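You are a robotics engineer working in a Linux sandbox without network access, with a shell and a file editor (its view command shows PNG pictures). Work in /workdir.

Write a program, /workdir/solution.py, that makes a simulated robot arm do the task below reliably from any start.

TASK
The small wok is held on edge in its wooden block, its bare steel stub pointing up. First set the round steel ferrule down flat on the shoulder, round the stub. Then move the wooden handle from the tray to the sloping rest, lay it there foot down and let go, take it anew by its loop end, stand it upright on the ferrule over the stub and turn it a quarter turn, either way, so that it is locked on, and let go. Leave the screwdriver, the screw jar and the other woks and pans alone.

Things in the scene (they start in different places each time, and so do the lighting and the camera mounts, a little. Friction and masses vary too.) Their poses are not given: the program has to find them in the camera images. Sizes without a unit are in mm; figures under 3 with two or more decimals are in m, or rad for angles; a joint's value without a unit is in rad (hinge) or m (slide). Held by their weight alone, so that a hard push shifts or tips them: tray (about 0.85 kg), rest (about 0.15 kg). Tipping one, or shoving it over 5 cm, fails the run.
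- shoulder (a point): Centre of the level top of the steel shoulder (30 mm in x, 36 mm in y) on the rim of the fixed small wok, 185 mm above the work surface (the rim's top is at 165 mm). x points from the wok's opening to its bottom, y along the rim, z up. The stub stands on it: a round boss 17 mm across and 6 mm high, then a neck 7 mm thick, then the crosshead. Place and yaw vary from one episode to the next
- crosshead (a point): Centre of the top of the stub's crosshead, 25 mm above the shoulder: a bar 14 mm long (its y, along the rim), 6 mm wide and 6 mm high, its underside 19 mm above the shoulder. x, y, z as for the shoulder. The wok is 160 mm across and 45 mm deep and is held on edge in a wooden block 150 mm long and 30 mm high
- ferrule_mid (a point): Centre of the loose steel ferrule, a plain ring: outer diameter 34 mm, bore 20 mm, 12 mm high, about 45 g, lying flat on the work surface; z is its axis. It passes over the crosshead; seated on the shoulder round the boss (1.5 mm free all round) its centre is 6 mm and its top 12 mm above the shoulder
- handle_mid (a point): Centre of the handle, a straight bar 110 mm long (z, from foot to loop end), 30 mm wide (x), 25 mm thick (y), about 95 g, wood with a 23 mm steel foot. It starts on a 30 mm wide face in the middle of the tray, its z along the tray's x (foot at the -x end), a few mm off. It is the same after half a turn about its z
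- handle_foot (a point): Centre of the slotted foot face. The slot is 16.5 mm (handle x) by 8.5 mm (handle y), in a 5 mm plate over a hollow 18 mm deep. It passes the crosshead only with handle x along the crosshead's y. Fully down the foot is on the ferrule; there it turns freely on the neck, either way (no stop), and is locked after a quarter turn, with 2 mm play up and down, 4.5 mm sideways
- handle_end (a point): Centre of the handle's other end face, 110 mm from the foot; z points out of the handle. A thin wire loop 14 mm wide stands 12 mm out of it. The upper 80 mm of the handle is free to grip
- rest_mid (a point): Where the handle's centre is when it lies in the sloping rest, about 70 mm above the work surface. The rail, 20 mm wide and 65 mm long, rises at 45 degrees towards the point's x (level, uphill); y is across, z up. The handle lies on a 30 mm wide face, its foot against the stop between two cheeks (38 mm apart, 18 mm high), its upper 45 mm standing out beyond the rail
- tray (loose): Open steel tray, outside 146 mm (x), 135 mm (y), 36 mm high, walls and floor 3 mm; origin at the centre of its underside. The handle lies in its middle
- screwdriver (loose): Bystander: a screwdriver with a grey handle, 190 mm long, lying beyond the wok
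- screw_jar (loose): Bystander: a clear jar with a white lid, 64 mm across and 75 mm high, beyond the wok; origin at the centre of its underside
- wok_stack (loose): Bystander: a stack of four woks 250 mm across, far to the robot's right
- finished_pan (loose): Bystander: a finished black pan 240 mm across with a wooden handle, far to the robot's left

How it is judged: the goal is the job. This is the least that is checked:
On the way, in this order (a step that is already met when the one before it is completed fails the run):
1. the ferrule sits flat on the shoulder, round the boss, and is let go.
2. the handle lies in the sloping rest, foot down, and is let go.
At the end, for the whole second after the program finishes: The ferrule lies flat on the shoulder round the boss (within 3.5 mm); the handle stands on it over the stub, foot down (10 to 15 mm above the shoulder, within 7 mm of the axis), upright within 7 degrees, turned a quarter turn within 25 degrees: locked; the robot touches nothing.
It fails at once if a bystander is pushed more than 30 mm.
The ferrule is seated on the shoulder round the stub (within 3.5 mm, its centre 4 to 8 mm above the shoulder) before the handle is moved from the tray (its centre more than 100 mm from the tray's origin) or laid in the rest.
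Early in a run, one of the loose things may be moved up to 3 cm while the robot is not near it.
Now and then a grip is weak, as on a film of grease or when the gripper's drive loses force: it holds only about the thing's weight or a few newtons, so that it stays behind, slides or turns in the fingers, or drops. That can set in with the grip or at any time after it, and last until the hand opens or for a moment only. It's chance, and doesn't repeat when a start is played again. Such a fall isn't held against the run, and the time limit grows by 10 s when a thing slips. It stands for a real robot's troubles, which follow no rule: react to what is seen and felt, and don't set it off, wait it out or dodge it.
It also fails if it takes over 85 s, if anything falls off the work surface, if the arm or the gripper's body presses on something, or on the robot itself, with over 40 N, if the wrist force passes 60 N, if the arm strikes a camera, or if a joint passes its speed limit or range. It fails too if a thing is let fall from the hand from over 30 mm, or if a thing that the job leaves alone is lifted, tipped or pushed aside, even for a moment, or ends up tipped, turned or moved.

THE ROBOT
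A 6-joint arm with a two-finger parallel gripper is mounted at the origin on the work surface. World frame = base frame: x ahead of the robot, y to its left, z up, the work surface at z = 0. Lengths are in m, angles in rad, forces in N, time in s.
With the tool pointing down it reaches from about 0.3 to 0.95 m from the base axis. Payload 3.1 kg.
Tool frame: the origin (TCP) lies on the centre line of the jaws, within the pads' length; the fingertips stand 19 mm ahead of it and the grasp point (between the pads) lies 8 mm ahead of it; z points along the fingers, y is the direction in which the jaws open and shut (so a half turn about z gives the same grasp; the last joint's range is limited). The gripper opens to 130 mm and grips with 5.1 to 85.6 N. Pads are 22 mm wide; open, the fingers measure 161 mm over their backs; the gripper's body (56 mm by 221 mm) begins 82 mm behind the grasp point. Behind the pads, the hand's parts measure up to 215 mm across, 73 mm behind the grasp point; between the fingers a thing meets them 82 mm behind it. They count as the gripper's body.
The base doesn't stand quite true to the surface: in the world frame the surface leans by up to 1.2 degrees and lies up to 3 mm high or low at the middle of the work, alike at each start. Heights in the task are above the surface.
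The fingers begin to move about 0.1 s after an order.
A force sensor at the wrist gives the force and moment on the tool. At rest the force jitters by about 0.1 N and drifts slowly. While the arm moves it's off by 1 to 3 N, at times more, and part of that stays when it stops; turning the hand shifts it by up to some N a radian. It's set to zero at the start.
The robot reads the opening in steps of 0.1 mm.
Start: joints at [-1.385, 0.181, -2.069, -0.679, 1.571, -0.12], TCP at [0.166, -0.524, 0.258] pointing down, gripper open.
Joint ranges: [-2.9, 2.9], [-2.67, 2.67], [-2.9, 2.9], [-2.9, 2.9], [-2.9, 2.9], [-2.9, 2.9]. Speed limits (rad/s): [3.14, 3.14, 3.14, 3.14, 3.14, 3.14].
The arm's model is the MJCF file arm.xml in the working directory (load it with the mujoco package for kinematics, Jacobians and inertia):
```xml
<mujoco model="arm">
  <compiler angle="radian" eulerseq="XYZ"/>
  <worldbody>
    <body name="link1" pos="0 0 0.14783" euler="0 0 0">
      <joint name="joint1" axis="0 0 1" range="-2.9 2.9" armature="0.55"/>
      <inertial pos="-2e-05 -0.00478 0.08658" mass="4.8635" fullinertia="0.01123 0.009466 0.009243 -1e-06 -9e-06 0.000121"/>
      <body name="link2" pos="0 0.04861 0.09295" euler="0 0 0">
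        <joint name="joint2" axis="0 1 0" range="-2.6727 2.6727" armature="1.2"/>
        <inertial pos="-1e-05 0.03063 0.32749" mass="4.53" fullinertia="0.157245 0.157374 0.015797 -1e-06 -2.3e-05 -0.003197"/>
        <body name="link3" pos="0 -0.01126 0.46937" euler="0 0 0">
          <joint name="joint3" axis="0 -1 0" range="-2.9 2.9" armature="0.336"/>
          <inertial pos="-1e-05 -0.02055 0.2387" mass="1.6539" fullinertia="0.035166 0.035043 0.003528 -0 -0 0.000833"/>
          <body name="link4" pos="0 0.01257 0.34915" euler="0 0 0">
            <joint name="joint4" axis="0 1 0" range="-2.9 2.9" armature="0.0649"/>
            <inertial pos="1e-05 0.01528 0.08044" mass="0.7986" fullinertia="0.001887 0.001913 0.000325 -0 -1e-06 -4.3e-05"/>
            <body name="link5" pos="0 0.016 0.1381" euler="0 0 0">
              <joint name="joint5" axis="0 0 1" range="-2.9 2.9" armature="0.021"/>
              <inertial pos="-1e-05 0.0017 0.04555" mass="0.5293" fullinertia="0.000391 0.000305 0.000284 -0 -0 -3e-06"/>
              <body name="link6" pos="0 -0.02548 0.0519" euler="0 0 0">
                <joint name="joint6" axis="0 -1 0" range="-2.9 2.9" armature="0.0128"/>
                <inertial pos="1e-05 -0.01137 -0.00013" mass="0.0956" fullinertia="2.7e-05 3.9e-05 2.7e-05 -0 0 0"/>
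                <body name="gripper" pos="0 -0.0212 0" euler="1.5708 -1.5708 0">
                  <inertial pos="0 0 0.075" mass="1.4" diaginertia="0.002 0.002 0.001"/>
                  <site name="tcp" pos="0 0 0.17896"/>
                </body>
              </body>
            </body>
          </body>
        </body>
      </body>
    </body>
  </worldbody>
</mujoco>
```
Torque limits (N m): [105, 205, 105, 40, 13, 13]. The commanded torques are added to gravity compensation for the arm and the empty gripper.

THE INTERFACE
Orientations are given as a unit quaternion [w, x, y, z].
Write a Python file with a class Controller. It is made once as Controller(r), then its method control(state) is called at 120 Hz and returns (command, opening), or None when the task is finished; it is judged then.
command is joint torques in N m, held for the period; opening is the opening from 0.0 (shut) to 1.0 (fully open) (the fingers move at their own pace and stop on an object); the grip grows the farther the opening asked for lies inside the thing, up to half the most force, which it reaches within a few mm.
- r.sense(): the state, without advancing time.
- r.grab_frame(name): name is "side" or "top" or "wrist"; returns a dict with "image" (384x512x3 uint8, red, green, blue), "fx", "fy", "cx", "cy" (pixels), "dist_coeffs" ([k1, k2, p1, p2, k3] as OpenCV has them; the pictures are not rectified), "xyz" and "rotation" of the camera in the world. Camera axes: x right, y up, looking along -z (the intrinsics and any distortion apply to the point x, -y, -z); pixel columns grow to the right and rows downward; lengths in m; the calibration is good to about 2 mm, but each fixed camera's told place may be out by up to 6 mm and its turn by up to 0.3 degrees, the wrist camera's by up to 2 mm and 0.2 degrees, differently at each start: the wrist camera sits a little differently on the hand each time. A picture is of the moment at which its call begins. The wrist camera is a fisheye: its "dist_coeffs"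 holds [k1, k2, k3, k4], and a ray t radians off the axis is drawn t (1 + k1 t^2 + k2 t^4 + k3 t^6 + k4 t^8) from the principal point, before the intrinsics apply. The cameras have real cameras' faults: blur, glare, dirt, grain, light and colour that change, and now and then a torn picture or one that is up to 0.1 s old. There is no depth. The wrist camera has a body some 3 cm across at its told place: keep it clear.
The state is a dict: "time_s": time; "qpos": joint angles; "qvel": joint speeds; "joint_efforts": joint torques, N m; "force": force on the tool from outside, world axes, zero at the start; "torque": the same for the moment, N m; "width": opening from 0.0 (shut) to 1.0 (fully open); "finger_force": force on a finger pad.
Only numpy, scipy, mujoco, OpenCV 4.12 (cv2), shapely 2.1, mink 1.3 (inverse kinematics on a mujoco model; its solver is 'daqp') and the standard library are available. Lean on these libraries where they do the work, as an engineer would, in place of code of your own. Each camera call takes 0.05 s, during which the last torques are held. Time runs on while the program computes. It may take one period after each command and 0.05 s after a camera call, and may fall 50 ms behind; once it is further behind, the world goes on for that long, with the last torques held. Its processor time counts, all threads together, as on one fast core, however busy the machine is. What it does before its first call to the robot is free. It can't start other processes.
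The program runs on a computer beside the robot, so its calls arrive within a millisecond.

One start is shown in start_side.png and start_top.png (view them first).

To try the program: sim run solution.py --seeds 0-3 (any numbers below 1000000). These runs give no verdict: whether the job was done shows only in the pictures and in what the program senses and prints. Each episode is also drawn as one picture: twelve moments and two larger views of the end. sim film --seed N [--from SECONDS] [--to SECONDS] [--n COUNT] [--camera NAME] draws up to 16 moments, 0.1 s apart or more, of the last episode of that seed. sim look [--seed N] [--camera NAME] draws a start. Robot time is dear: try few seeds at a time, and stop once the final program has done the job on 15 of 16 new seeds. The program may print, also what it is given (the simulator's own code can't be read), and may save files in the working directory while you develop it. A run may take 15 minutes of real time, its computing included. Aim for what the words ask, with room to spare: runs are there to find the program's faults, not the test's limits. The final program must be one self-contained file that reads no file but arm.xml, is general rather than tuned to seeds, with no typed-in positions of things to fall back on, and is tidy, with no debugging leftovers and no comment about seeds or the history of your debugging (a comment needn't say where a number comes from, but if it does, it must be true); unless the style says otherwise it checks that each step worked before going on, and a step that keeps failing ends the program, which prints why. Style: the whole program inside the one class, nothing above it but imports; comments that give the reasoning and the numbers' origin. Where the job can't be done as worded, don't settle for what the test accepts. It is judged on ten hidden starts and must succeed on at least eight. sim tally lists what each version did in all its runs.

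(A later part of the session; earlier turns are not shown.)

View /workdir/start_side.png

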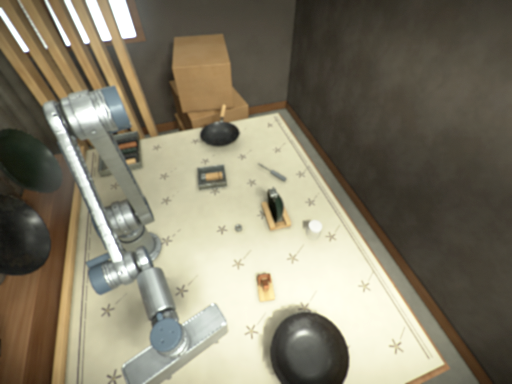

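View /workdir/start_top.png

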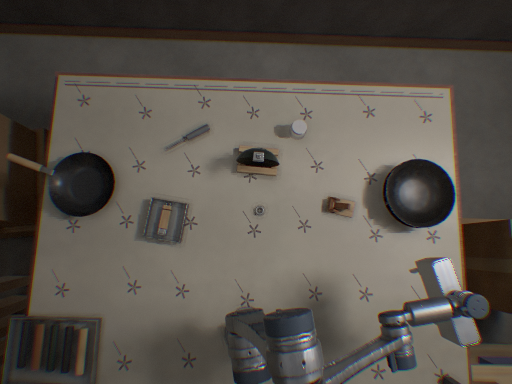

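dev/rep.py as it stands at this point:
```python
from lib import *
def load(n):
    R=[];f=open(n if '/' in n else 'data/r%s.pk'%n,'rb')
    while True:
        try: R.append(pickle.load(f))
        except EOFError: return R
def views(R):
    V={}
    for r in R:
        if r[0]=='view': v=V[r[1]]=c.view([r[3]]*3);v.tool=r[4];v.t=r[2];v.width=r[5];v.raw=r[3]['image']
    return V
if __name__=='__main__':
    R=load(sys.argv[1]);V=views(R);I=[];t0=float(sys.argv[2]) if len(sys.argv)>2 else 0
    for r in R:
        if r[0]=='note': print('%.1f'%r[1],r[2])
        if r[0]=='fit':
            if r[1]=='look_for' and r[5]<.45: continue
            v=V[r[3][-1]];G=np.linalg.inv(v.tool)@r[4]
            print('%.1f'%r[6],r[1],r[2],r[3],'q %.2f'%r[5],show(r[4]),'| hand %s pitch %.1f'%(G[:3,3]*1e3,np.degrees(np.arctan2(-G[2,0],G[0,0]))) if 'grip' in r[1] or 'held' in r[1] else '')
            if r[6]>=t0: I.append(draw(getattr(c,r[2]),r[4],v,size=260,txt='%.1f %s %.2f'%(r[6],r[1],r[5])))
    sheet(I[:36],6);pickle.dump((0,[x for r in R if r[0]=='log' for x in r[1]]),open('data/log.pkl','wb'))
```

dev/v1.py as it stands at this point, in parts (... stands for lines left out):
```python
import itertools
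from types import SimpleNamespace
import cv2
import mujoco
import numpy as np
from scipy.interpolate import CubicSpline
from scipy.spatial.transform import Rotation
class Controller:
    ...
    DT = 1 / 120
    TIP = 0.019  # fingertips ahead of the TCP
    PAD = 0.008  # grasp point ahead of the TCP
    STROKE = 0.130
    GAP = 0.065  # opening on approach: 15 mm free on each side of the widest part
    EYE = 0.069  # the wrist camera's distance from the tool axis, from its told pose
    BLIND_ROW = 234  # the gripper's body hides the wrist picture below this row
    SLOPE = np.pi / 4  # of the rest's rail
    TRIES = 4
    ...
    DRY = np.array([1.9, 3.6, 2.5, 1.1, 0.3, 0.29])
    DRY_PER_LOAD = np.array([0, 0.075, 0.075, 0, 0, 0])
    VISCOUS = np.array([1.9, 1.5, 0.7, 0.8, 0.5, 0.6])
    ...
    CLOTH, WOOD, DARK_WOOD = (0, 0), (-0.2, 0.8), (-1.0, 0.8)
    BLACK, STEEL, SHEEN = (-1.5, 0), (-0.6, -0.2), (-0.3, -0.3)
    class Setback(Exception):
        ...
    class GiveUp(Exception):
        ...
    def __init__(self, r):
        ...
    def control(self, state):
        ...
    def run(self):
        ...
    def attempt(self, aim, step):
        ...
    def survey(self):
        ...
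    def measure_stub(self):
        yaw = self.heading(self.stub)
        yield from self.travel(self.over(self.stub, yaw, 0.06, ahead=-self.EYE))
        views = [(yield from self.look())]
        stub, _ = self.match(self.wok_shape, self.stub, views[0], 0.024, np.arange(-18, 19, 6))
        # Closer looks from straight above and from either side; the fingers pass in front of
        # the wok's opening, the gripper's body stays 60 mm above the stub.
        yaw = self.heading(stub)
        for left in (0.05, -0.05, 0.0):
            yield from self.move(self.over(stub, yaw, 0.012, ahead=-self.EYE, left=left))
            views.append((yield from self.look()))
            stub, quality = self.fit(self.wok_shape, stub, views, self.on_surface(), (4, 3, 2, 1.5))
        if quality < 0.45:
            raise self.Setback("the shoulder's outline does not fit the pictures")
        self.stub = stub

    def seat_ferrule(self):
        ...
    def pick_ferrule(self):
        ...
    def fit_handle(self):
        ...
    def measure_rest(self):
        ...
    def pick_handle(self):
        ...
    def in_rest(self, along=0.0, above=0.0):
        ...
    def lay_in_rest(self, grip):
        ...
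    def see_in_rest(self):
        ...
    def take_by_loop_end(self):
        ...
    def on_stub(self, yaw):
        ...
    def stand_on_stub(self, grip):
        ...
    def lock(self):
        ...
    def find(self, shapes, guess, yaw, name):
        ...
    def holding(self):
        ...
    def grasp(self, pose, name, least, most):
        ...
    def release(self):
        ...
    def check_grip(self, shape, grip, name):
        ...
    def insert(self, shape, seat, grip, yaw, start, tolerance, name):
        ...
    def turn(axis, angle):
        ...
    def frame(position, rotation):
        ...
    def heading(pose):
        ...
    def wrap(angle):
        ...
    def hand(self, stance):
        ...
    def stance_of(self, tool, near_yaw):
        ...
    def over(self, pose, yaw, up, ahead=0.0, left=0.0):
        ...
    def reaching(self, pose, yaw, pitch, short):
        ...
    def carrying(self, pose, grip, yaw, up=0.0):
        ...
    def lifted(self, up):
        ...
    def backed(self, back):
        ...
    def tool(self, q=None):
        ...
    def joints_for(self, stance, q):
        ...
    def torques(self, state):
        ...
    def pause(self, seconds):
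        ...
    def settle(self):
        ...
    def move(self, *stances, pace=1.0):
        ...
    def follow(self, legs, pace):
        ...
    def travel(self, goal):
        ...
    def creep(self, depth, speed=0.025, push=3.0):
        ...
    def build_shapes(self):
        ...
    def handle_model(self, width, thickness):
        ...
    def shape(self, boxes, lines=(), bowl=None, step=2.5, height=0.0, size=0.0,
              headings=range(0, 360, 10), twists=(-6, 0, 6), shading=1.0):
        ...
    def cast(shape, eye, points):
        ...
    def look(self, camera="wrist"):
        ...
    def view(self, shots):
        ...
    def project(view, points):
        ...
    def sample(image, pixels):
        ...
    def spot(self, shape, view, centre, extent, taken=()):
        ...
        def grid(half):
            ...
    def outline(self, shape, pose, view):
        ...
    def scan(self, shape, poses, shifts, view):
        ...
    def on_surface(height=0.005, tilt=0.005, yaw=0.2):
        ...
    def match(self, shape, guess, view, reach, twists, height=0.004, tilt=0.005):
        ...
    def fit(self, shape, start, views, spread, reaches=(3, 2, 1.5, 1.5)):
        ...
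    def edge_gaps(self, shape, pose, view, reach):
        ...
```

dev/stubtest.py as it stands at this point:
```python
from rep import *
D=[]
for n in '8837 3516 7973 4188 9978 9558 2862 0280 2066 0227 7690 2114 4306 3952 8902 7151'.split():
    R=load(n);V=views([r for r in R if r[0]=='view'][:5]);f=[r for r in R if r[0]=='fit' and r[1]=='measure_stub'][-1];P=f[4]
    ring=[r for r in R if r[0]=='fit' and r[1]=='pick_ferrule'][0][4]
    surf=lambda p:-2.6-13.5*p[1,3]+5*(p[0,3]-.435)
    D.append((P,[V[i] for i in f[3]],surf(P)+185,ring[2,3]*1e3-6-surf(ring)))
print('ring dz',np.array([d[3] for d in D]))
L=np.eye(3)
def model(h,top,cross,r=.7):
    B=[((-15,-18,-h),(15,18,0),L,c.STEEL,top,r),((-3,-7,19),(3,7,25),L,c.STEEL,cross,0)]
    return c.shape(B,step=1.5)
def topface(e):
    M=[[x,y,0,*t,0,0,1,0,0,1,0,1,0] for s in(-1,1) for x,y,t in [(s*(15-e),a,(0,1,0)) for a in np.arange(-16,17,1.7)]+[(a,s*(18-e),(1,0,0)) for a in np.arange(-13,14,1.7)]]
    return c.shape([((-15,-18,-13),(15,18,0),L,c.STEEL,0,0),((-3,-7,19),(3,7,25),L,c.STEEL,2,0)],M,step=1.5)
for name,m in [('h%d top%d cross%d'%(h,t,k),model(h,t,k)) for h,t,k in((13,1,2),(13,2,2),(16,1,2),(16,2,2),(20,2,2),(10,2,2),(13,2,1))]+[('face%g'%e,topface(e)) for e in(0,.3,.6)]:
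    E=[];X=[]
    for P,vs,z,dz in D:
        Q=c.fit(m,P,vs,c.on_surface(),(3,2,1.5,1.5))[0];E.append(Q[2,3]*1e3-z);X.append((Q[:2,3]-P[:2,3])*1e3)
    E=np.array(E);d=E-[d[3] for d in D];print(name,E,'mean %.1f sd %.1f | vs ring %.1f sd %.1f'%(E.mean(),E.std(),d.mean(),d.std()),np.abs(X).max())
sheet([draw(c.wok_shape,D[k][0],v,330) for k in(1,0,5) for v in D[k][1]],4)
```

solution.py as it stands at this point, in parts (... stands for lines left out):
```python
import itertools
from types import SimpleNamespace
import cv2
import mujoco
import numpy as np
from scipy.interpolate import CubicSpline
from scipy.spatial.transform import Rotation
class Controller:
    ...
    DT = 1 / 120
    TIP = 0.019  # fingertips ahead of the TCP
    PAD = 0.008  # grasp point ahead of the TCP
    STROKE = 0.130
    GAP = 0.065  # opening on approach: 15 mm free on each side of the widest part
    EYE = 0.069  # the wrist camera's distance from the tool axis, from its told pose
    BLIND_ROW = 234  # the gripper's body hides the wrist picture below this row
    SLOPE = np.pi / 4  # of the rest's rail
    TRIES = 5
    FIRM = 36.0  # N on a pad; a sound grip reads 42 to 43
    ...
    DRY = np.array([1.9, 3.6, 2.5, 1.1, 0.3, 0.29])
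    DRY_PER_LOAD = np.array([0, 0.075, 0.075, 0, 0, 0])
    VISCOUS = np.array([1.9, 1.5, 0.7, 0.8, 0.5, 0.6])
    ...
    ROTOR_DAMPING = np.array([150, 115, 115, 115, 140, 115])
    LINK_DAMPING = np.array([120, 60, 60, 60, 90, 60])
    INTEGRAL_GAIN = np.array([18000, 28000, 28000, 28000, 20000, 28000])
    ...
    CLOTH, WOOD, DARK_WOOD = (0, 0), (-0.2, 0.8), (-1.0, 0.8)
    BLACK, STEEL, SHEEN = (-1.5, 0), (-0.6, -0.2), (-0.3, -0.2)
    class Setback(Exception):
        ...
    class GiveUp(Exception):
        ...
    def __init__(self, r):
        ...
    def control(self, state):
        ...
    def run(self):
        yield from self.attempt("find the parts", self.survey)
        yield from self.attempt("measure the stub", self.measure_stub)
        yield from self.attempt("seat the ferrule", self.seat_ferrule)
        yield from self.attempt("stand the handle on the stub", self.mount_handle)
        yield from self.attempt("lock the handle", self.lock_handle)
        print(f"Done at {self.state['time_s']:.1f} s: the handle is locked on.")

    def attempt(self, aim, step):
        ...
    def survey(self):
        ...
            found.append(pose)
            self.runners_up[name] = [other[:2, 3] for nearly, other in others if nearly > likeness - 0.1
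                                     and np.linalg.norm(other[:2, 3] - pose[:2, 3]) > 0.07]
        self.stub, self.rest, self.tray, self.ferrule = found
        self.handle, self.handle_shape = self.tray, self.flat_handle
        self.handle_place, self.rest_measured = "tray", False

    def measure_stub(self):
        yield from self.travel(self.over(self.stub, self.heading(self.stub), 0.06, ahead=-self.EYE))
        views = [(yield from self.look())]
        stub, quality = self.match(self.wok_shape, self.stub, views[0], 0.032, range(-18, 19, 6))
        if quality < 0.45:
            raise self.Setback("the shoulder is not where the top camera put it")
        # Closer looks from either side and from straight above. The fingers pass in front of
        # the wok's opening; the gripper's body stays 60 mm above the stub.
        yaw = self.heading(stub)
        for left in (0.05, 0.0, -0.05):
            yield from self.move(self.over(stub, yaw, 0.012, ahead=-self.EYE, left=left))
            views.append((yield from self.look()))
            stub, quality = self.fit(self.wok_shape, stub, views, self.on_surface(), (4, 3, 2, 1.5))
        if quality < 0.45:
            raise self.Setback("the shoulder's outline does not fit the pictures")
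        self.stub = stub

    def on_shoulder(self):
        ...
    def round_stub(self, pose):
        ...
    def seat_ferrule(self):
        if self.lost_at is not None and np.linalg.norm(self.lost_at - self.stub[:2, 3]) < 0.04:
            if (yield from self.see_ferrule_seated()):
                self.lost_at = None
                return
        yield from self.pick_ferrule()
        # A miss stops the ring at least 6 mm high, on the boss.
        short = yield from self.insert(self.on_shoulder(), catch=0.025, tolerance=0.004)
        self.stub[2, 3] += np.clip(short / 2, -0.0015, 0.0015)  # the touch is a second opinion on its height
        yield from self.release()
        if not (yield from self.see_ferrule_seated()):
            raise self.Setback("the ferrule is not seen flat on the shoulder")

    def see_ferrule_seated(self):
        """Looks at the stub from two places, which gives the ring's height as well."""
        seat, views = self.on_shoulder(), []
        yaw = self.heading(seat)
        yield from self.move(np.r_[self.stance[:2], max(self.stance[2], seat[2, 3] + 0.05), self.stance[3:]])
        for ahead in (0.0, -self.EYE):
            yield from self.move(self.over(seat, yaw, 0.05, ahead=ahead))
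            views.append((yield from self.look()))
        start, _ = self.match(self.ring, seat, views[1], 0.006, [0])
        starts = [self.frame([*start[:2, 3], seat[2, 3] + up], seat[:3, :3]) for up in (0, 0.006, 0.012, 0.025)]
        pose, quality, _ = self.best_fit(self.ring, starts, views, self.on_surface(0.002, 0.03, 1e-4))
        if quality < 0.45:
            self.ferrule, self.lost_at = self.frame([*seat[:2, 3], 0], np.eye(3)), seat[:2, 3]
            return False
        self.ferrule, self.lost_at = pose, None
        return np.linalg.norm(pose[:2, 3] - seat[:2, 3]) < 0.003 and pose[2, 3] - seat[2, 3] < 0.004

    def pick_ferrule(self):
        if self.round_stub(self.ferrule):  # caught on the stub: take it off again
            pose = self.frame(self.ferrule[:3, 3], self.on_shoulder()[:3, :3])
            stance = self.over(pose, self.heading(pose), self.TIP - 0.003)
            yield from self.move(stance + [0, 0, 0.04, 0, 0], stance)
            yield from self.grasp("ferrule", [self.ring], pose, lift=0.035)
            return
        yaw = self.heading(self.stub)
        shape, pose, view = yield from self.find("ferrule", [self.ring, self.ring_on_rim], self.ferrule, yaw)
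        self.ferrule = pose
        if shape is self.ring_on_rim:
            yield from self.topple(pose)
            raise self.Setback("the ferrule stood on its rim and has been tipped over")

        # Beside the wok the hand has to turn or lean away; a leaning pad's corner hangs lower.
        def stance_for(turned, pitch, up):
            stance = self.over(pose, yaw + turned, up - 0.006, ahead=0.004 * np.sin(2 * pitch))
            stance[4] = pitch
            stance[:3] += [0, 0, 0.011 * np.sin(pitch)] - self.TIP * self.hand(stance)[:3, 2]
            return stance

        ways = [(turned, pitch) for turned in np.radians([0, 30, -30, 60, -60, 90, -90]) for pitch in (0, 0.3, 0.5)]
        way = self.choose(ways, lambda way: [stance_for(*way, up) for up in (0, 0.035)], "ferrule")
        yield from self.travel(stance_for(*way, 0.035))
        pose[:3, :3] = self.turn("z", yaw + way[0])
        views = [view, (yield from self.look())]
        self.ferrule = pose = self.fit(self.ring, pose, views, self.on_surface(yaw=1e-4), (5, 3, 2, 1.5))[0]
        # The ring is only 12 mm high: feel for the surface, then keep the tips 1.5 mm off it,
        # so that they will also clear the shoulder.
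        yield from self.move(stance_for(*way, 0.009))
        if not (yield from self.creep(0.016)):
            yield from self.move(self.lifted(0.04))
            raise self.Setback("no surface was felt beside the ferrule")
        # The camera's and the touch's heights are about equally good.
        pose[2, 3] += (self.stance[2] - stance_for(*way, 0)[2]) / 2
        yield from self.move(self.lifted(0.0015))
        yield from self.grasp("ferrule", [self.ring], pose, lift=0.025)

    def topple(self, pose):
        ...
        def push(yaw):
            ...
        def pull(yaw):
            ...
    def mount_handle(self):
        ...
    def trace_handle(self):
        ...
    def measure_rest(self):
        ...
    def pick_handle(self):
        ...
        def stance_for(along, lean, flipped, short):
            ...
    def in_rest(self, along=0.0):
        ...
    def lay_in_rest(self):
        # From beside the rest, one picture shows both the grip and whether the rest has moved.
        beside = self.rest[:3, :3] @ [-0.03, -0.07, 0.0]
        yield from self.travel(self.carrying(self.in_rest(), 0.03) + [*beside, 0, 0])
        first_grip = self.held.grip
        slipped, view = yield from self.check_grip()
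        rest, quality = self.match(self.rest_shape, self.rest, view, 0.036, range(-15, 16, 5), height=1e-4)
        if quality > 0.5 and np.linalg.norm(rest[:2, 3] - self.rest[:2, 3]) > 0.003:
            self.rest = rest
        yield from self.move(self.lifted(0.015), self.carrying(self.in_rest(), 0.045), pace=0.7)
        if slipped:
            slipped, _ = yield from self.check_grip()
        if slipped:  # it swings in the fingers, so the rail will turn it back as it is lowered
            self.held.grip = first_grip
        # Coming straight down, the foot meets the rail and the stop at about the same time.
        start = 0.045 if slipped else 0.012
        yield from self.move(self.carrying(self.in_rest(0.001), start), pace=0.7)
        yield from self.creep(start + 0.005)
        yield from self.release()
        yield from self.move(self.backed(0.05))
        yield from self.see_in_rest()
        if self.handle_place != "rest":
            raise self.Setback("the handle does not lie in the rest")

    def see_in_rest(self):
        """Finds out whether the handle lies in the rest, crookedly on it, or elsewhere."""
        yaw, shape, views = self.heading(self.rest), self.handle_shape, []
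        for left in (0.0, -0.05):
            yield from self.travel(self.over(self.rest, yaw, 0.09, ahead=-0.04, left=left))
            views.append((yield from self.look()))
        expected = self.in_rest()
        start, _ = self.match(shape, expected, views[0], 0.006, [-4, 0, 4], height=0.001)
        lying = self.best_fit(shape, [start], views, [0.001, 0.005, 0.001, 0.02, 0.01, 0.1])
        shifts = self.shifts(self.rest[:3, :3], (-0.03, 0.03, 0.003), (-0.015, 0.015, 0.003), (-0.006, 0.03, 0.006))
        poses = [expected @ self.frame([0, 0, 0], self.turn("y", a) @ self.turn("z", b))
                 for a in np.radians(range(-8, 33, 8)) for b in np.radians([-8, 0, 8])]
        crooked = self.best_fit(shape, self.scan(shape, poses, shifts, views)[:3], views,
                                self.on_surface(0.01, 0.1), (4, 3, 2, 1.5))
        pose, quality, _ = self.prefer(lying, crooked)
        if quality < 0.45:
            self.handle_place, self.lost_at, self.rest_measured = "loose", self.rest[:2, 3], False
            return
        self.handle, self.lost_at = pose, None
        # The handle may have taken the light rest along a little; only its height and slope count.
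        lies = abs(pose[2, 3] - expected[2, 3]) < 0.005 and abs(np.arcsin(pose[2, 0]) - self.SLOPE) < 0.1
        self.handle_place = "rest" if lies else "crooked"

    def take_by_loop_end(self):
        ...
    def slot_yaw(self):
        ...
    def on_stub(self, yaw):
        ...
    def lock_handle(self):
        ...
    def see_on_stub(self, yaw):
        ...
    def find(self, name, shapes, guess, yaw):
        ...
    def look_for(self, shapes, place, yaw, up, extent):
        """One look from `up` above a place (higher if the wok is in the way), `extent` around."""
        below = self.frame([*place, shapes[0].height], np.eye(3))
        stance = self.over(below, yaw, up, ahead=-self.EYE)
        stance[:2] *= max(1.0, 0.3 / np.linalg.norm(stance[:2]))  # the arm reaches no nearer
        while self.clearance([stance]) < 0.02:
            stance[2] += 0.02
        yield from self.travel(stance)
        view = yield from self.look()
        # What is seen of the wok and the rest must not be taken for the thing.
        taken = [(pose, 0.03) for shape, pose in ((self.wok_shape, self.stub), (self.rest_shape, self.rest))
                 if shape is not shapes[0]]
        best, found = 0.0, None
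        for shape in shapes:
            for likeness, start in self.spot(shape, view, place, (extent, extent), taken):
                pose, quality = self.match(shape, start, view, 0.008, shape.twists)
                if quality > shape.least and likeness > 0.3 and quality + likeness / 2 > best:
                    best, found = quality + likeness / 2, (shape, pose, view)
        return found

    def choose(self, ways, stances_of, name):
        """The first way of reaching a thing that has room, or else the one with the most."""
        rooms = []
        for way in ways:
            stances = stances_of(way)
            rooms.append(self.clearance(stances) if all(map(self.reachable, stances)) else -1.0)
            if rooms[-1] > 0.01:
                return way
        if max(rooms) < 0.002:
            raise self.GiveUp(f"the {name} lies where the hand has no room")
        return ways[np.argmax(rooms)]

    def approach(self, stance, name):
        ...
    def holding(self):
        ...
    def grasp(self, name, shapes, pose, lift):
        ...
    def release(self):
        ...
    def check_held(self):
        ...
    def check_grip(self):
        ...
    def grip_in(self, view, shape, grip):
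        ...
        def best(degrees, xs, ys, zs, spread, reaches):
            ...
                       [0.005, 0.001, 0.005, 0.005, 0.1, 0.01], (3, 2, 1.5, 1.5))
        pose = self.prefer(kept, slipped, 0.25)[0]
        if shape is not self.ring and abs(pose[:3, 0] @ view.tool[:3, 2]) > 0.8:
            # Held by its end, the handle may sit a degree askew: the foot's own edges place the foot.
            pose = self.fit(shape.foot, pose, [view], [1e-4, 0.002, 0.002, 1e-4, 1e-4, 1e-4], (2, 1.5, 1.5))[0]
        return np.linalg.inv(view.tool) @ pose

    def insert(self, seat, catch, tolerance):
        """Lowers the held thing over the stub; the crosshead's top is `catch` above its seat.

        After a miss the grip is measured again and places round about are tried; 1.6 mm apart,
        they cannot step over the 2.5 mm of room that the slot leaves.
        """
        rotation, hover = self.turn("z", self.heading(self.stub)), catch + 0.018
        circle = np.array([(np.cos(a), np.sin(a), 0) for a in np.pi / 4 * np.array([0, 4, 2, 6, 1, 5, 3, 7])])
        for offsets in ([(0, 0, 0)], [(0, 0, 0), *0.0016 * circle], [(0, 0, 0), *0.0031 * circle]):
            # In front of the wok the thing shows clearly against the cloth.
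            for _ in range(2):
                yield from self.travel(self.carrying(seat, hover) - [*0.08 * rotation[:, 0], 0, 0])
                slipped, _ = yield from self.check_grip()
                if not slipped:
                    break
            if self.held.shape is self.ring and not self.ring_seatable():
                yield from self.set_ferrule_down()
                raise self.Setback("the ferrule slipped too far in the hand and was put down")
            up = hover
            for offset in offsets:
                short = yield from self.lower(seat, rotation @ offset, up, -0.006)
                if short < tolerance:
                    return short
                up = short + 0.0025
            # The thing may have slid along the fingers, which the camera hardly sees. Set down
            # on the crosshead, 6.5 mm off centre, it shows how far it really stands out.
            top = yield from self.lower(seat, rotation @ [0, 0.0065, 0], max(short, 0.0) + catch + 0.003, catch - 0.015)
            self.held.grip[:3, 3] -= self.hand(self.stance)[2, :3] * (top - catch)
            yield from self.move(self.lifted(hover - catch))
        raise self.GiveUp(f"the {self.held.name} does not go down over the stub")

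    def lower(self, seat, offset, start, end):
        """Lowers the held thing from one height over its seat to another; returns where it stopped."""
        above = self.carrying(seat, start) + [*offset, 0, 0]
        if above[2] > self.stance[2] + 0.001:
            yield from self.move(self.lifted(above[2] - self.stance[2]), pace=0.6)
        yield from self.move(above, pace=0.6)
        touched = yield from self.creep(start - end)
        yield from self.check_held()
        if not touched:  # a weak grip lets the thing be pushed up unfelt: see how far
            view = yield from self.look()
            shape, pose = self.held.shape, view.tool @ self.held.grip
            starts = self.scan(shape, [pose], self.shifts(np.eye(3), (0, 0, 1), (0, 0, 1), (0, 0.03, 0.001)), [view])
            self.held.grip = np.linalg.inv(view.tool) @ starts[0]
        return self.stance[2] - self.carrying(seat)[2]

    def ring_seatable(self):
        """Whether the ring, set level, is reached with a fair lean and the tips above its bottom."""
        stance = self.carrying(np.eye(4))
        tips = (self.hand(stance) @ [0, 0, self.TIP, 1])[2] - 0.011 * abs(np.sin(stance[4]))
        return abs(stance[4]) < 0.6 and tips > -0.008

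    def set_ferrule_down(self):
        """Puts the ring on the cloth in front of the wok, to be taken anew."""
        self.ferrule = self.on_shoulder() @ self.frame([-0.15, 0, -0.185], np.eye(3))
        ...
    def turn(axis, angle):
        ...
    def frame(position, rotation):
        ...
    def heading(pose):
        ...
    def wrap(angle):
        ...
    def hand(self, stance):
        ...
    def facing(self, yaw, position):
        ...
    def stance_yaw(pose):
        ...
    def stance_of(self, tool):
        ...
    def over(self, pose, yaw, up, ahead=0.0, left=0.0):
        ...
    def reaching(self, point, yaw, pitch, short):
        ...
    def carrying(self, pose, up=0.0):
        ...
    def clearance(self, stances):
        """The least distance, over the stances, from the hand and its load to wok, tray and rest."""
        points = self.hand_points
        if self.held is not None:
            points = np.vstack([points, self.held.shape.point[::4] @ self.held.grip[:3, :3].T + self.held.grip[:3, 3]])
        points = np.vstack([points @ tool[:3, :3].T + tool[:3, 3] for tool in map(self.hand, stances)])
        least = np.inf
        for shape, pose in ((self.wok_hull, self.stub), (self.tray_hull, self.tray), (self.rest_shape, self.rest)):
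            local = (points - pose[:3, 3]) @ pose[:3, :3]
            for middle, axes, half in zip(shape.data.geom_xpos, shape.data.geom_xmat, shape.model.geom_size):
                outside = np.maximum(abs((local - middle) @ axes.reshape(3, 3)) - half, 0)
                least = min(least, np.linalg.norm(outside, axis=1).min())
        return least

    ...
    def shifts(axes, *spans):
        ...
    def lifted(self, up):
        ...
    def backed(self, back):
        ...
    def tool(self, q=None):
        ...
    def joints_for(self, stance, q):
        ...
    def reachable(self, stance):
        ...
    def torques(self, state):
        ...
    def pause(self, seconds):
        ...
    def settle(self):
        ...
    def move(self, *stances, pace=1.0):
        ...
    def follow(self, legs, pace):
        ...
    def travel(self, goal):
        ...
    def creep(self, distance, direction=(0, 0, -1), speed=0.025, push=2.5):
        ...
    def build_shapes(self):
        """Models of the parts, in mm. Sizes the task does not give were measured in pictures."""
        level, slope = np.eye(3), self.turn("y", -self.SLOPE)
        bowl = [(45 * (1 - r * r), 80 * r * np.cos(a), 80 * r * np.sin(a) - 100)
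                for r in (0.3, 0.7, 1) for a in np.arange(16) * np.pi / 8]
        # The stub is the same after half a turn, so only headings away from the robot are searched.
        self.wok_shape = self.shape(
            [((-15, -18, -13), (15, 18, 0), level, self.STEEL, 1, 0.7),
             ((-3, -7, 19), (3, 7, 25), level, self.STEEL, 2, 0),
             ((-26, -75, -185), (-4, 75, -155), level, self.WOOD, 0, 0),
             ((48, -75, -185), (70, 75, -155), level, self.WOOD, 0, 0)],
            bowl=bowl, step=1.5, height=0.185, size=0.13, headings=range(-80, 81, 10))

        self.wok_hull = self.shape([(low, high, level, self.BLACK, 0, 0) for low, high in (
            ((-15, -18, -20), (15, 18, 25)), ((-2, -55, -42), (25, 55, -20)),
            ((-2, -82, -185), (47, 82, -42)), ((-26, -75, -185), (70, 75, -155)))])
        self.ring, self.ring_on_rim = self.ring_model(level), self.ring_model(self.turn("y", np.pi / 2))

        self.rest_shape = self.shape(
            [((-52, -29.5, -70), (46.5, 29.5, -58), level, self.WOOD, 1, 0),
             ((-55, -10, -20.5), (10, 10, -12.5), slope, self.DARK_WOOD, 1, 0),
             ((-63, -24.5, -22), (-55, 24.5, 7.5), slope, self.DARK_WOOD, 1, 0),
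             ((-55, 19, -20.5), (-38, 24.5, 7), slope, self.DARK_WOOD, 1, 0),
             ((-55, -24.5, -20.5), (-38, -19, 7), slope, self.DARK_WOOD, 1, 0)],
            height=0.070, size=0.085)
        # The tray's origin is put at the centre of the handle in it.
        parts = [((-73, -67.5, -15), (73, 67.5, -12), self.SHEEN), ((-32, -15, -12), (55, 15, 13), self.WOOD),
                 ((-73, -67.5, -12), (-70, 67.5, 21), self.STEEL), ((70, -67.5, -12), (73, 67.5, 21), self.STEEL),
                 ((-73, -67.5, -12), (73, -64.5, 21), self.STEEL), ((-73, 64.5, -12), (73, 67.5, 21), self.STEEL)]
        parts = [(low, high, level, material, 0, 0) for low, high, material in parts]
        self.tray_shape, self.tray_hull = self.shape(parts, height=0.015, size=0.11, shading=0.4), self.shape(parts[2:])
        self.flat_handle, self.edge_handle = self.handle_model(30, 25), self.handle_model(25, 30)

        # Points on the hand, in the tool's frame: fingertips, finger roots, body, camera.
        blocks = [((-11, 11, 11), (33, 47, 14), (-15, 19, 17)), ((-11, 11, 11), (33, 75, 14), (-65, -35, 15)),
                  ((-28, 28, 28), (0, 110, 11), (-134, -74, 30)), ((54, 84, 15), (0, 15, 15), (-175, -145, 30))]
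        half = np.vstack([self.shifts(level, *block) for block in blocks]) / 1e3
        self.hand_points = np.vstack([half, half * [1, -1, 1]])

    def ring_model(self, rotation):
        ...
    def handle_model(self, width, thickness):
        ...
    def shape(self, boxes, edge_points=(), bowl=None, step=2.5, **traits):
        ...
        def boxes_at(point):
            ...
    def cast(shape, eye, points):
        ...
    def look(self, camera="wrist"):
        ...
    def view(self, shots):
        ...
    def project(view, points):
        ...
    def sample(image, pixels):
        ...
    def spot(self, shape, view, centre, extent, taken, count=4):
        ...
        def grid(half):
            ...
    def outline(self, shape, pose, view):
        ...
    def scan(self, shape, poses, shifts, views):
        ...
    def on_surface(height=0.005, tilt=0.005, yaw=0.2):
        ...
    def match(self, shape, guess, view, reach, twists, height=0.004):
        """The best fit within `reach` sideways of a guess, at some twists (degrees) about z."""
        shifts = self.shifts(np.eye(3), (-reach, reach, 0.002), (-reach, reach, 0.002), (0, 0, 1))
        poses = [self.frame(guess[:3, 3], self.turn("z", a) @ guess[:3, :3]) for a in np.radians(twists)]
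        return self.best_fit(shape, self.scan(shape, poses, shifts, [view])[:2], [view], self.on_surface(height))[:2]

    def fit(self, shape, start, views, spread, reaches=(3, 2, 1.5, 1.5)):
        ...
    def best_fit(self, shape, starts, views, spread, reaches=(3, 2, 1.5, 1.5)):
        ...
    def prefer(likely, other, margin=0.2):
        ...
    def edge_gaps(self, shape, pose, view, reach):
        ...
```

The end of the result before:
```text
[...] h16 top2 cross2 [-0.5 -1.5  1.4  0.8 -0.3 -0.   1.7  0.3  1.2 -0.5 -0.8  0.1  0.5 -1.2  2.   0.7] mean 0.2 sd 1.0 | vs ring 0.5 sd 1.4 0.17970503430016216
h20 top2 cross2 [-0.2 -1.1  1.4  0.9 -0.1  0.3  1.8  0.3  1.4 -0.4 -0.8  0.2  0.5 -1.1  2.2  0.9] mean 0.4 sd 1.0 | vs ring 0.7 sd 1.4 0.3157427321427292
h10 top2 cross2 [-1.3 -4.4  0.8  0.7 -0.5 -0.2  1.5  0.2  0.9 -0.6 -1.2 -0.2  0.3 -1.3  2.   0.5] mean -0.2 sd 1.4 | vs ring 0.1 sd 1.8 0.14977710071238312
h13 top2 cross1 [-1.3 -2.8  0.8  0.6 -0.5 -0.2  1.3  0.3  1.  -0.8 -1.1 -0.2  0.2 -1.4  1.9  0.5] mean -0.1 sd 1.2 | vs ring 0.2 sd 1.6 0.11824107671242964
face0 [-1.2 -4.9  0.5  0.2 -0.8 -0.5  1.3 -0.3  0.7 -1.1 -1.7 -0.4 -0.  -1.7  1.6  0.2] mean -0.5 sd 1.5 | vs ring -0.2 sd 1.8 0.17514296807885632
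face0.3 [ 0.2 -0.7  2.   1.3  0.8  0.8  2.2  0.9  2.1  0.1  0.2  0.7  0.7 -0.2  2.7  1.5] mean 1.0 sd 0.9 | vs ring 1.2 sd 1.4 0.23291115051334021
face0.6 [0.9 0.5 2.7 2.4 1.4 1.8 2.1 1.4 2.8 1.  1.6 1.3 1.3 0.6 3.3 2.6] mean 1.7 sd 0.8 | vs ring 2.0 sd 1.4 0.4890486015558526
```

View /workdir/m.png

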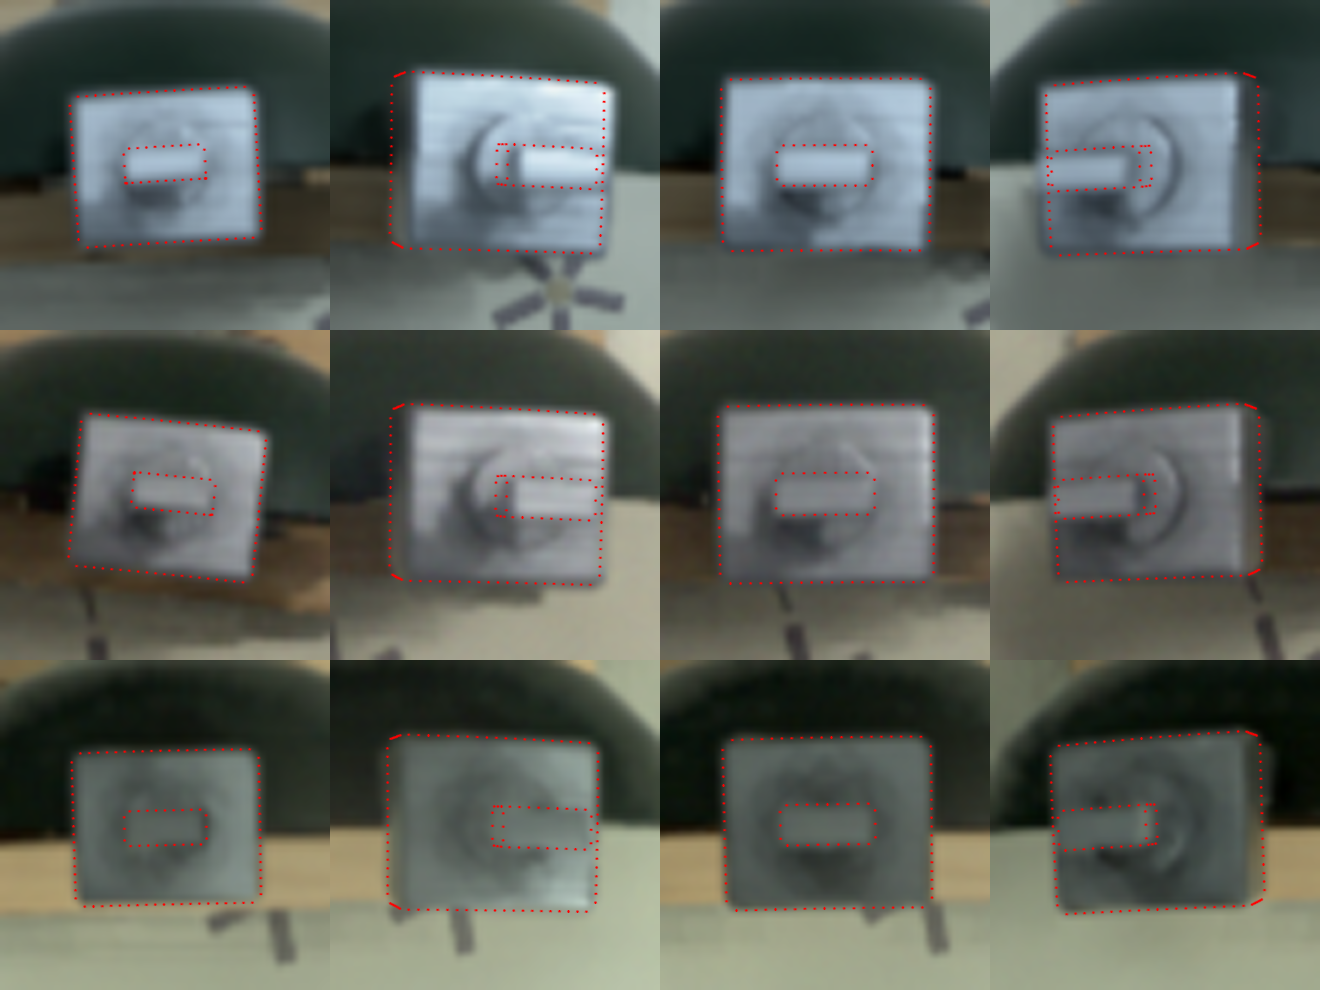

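```bash
cd /workdir; python - <<'E'
exec(open('dev/ed.py').read())
rep("((-15, -18, -13), (15, 18, 0), level, self.STEEL, 1, 0.7)","((-15, -18, -15), (15, 18, 0), level, self.STEEL, 2, 0.7)")
rep("views[0], 0.032, range(-18, 19, 6))","views[0], 0.032, range(-18, 19, 6), height=0.001)")
rep('''            stub, quality = self.fit(self.wok_shape, stub, views, self.on_surface(), (4, 3, 2, 1.5))
''','''        starts = [stub @ self.frame([0, 0, up], np.eye(3)) for up in np.arange(-0.009, 0.01, 0.003)]
        stub, quality, _ = self.best_fit(self.wok_shape, starts, views, self.on_surface())
''')
between("        # A miss stops the ring at least","    def see_ferrule_seated",'''        # A miss stops the ring at least 6 mm high, on the boss.
        yield from self.insert(self.on_shoulder(), catch=0.025, tolerance=0.003)
        yield from self.release()
        # Touch has told the height better than the camera can; the look is for gross faults.
        yield from self.see_ferrule_on_stub()
        off = self.ferrule[:3, 3] - self.on_shoulder()[:3, 3]
        if np.hypot(*off[:2]) > 0.003 or abs(off[2]) > 0.008:
            raise self.Setback("the ferrule is not seen flat on the shoulder")

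''')
rep('''            if (yield from self.see_ferrule_seated()):
                self.lost_at = None
                return
''','''            yield from self.see_ferrule_on_stub()
''')
rep('''    def see_ferrule_seated(self):
        """Looks at the stub from two places, which gives the ring's height as well."""''','''    def see_ferrule_on_stub(self):
        """Looks for the ring round the stub, from two places so as to get its height as well."""''')
between("        if quality < 0.45:\n            self.ferrule, self.lost_at =","    def pick_ferrule",'''        if quality > 0.5:
            self.ferrule, self.lost_at = pose, None
        else:
            self.ferrule, self.lost_at = self.frame([*seat[:2, 3], 0], np.eye(3)), seat[:2, 3]

''')
rep("self.TIP - 0.003)","self.TIP - 0.004)")
between("    def insert(self","    def lower(self",'''    def insert(self, seat, catch, tolerance):
        """Lowers the held thing over the stub; the crosshead's top is `catch` above its seat.

        After a miss the grip is measured again and places round about are tried; 1.6 mm apart,
        they cannot step over the 2.5 mm of room that the slot leaves.
        """
        rotation, hover = self.turn("z", self.heading(self.stub)), catch + 0.018
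        circle = np.array([(np.cos(a), np.sin(a), 0) for a in np.pi / 4 * np.array([0, 4, 2, 6, 1, 5, 3, 7])])
        centre = np.zeros((1, 3))
        for offsets in (centre, [*centre, *0.0016 * circle], [*centre, *0.0031 * circle]):
            seat = yield from self.line_up(seat, hover)
            up = hover
            for offset in offsets:
                short = yield from self.lower(seat, rotation @ offset, up, -0.006)
                if short < tolerance:
                    return
                up = short + 0.0025
            # The camera hardly sees how far the thing stands out of the hand. Setting it down on
            # the crosshead, 6.5 mm off centre, tells that, and so whether it was seated after all.
            top = yield from self.lower(seat, rotation @ [0, 0.0065, 0], short + catch + 0.003, catch - 0.015)
            if self.held.shape is self.ring:  # a ring cannot slide far and still be held
                seat[2, 3] += top - catch
            else:
                self.held.grip[:3, 3] -= self.hand(self.stance)[2, :3] * (top - catch)
            if top - short > catch - tolerance:
                if (yield from self.lower(seat, rotation @ offsets[-1], catch + 0.003, -0.006)) < tolerance:
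                    return
            yield from self.move(np.r_[self.stance[:2], self.carrying(seat, hover)[2], self.stance[3:]])
        raise self.GiveUp(f"the {self.held.name} does not go down over the stub")

    def line_up(self, seat, hover):
        """Measures the grip in front of the wok, against the cloth. Returns the seat to aim at."""
        forward = self.stub[:3, 0] * [1, 1, 0]
        for _ in range(2):  # after a slip the hand leans anew, and the thing may slip again
            stance = self.carrying(seat, hover)
            heading = self.turn("z", stance[3])[:, 0]
            crosswise = heading @ forward < 0.5
            yield from self.travel(stance - np.r_[0.08 * forward + 0.06 * crosswise * heading, 0, 0])
            slipped, view = yield from self.check_grip()
            if not slipped:
                break
        if self.held.shape is self.ring and not self.ring_seatable():
            yield from self.set_ferrule_down()
            raise self.Setback("the ferrule slipped too far in the hand and was put down")
        if crosswise:  # the mount's error cancels only if the stub is seen at this heading too
            stub, _ = self.match(self.wok_shape, self.stub, view, 0.004, [0], height=1e-4)
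            seat = self.frame([*stub[:2, 3], seat[2, 3]], seat[:3, :3])
        return seat

''')
between("        # What is seen of the wok and the rest","    def choose",'''        # What is seen of the wok and the rest must not be taken for the thing.
        others = [(self.wok_hull, self.stub)] + [(self.rest_shape, self.rest)] * (shapes[0] is not self.rest_shape)
        best, found = 0.0, None
        for shape in shapes:
            for likeness, start in self.spot(shape, view, place, (extent, extent), [], 5):
                if likeness < 0.3 or self.distance(start[None, :3, 3], others) < 0.004:
                    continue
                pose, quality, evidence = self.match(shape, start, view, 0.008, shape.twists)
                if quality > shape.least and evidence * (0.5 + likeness) > best:
                    best, found = evidence * (0.5 + likeness), (shape, pose, view)
        return found

''')
rep("[view], self.on_surface(height))[:2]","[view], self.on_surface(height))")
rep("stub, quality = self.match(","stub, quality, _ = self.match(");rep("start, _ = self.match(","start, _, _ = self.match(",2);rep("rest, quality = self.match(","rest, quality, _ = self.match(");rep("stub, _ = self.match(","stub, _, _ = self.match(")
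rep('''        least = np.inf
        for shape, pose in ((self.wok_hull, self.stub), (self.tray_hull, self.tray), (self.rest_shape, self.rest)):
''','''        return self.distance(points, [(self.wok_hull, self.stub), (self.tray_hull, self.tray),
                                      (self.rest_shape, self.rest)])

    @staticmethod
    def distance(points, things):
        """The least distance from the points to the boxes of some (shape, pose) pairs."""
        least = np.inf
        for shape, pose in things:
''')
save()
E
cat > dev/t3.py <<'E'
from rep import *
E=[]
for n in '8837 3516 7973 4188 9978 9558 2862 0280 2066 0227 7690 2114 4306 3952 8902 7151'.split():
    R=load(n);V=views([r for r in R if r[0]=='view'][:5]);f=[r for r in R if r[0]=='fit' and r[1]=='measure_stub'][-1];P=f[4];z=-2.6-13.5*P[1,3]+5*(P[0,3]-.435)+185
    P0=P.copy();P0[2,3]=.185;vs=[V[i] for i in f[3]];Q=c.best_fit(c.wok_shape,[P0@c.frame([0,0,u],np.eye(3)) for u in np.arange(-.009,.01,.003)],vs,c.on_surface());E.append([Q[0][2,3]*1e3-z,*(Q[0]-P)[:2,3]*1e3,Q[1]*10])
print(np.array(E).T)
for n,ids,shapes in (('7973',(20,21),(c.flat_handle,c.edge_handle)),('8837',(9,10),(c.ring,c.ring_on_rim))):
    R=load(n);V=views(R);P=[r for r in R if r[0]=='fit' and r[1]=='look_for' and r[3]==[ids[1]]][0][4]
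    for i,ext in zip(ids,(.22,.03)):
        for s in shapes:
            for l,st in c.spot(s,V[i],P[:2,3]+.01,(ext,ext),[],5):
                p,q,e=c.match(s,st,V[i],.008,s.twists);print(n,i,shapes.index(s),'%.2f q %.2f e %.0f'%(l,q,e),show(p))
R=load('7973');V=views(R);S=[r for r in R if r[0]=='fit' and r[1]=='measure_stub'][-1][4];print(show(S));print(show(c.match(c.wok_shape,S,V[28],.004,[0],height=1e-4)[0]))
E
python dev/t3.py
```

```text
[[-0.4 -3.6  1.5  0.7 -0.3  0.1  1.6  0.6  1.2 -0.5 -0.6 -0.   0.3 -1.2  1.8  0.6]
 [-0.2  0.   0.  -0.1  0.   0.  -0.  -0.1  0.   0.   0.  -0.  -0.   0.  -0.  -0. ]
 [ 0.  -0.1 -0.   0.1  0.  -0.   0.1 -0.  -0.   0.   0.1 -0.1 -0.   0.   0.  -0. ]
 [ 5.9  5.9  7.4  7.8  7.5  7.6  7.6  7.1  7.5  7.5  7.7  6.7  6.5  8.1  6.5  7.5]]
7973 20 0 0.81 q 0.33 e 1 [595.6 -10.4  11.9] [  0.   -0.  -91.9]
7973 20 0 0.79 q 0.32 e 2 [589.9 163.6  13. ] [-0.  -0.  67.3]
7973 20 0 0.71 q 0.68 e 20 [580.6 137.3   9. ] [-0.   0.  68.8]
7973 20 0 0.71 q 0.44 e 8 [602.9  59.3  12. ] [ 0.   0.  79.8]
7973 20 0 0.69 q 0.41 e 7 [596.4   3.4  12.8] [ 0.   0.  88.1]
7973 20 1 0.83 q 0.41 e 9 [593.2 -23.2  13.9] [  0.   -0.  -95.9]
7973 20 1 0.80 q 0.38 e 5 [593.  162.6  13.9] [-0. -0. 70.]
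7973 20 1 0.73 q 0.62 e 18 [584.2 140.4  15.2] [   0.    -0.  -109.7]
7973 20 1 0.72 q 0.59 e 21 [602.   57.8  13.7] [-0.   0.  83.7]
7973 20 1 0.70 q 0.55 e 21 [596.2   4.2  14.4] [-0.  -0.  84.2]
7973 21 0 0.78 q 0.43 e 10 [588.3 152.    3.4] [ 0.   0.  70.9]
7973 21 0 0.70 q 0.64 e 28 [583.8 139.8   5.4] [   0.    -0.  -108.8]
7973 21 0 0.64 q 0.23 e -5 [596.8 177.9  10.1] [-0.  -0.  72.2]
7973 21 0 0.43 q 0.19 e -9 [571.3 183.2  13.3] [  0.   -0.  115.9]
7973 21 0 0.39 q 0.15 e -12 [632.3 180.4  13.4] [-0.  -0.  34.9]
7973 21 1 0.79 q 0.44 e 14 [587.4 154.1  13.3] [   0.    -0.  -109.7]
7973 21 1 0.70 q 0.68 e 29 [582.6 132.5  13.4] [-0.  -0.  69.8]
7973 21 1 0.66 q 0.35 e 1 [597.2 180.6  14.1] [ 0.  -0.  70.1]
7973 21 1 0.42 q 0.24 e -4 [570.8 200.6  14.9] [  0.    0.  -68.7]
7973 21 1 0.39 q 0.29 e -3 [614.7 204.2  15.8] [  -0.     0.  -127.8]
8837 9 0 0.52 q 0.10 e -8 [ 717.8 -123.6    5.9] [ 0.  0. -0.]
8837 9 0 0.50 q 0.25 e -2 [379.3 -99.    5.9] [-0.  0. -0.]
8837 9 0 0.49 q 0.43 e 3 [757.  199.4   5.9] [-0.  0. -0.]
8837 9 0 0.49 q 0.67 e 14 [570.1  50.7   5. ] [ 0.  0. -0.]
8837 9 0 0.44 q 0.13 e -6 [393.4  93.3   5.9] [ 0.  0. -0.]
8837 9 1 0.64 q 0.42 e 2 [372.7 -12.7  16.8] [-0.   0.  -0.2]
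8837 9 1 0.58 q 0.57 e 6 [393.1 -78.3  16.2] [-0.   0.  94.6]
8837 9 1 0.50 q 0.53 e 6 [702.3 234.5  16.8] [-0.   0.  51.6]
8837 9 1 0.48 q 0.43 e 4 [748.  192.8  16.8] [ 0.   0.  40.4]
8837 9 1 0.47 q 0.12 e -3 [ 715.3 -127.3   16.5] [-0.  -0.  75.3]
8837 10 0 0.44 q 0.87 e 35 [569.7  50.3   3.9] [-0.  0. -0.]
8837 10 0 0.19 q 0.40 e 2 [576.7  39.3   6.5] [-0.  0.  0.]
8837 10 0 0.13 q 0.15 e -10 [559.6  79.9   5.8] [-0. -0. -0.]
8837 10 0 0.05 q 0.22 e -4 [541.4  29.8   6.1] [-0.  0.  0.]
8837 10 0 -0.04 q 0.12 e -11 [595.1  80.9   5.9] [ 0. -0. -0.]
8837 10 1 0.30 q 0.47 e 7 [581.9  53.2  15.8] [-0.   0.  13.3]
8837 10 1 0.14 q 0.24 e -3 [558.5  80.2  16.7] [-0.   0.  18.4]
8837 10 1 0.11 q 0.60 e 13 [589.7  22.2  16.1] [ 0.  -0.  13.6]
8837 10 1 0.11 q 0.42 e 5 [555.1  56.   16.1] [ -0.   -0.  173.2]
8837 10 1 0.08 q 0.19 e -4 [552.4  82.2  16.8] [ 0.  -0.  41.3]
[612.9  24.9 183.6] [ 0.2 -0.  -6.3]
[613.7  27.5 183.6] [ 0.2 -0.  -4.7]
```

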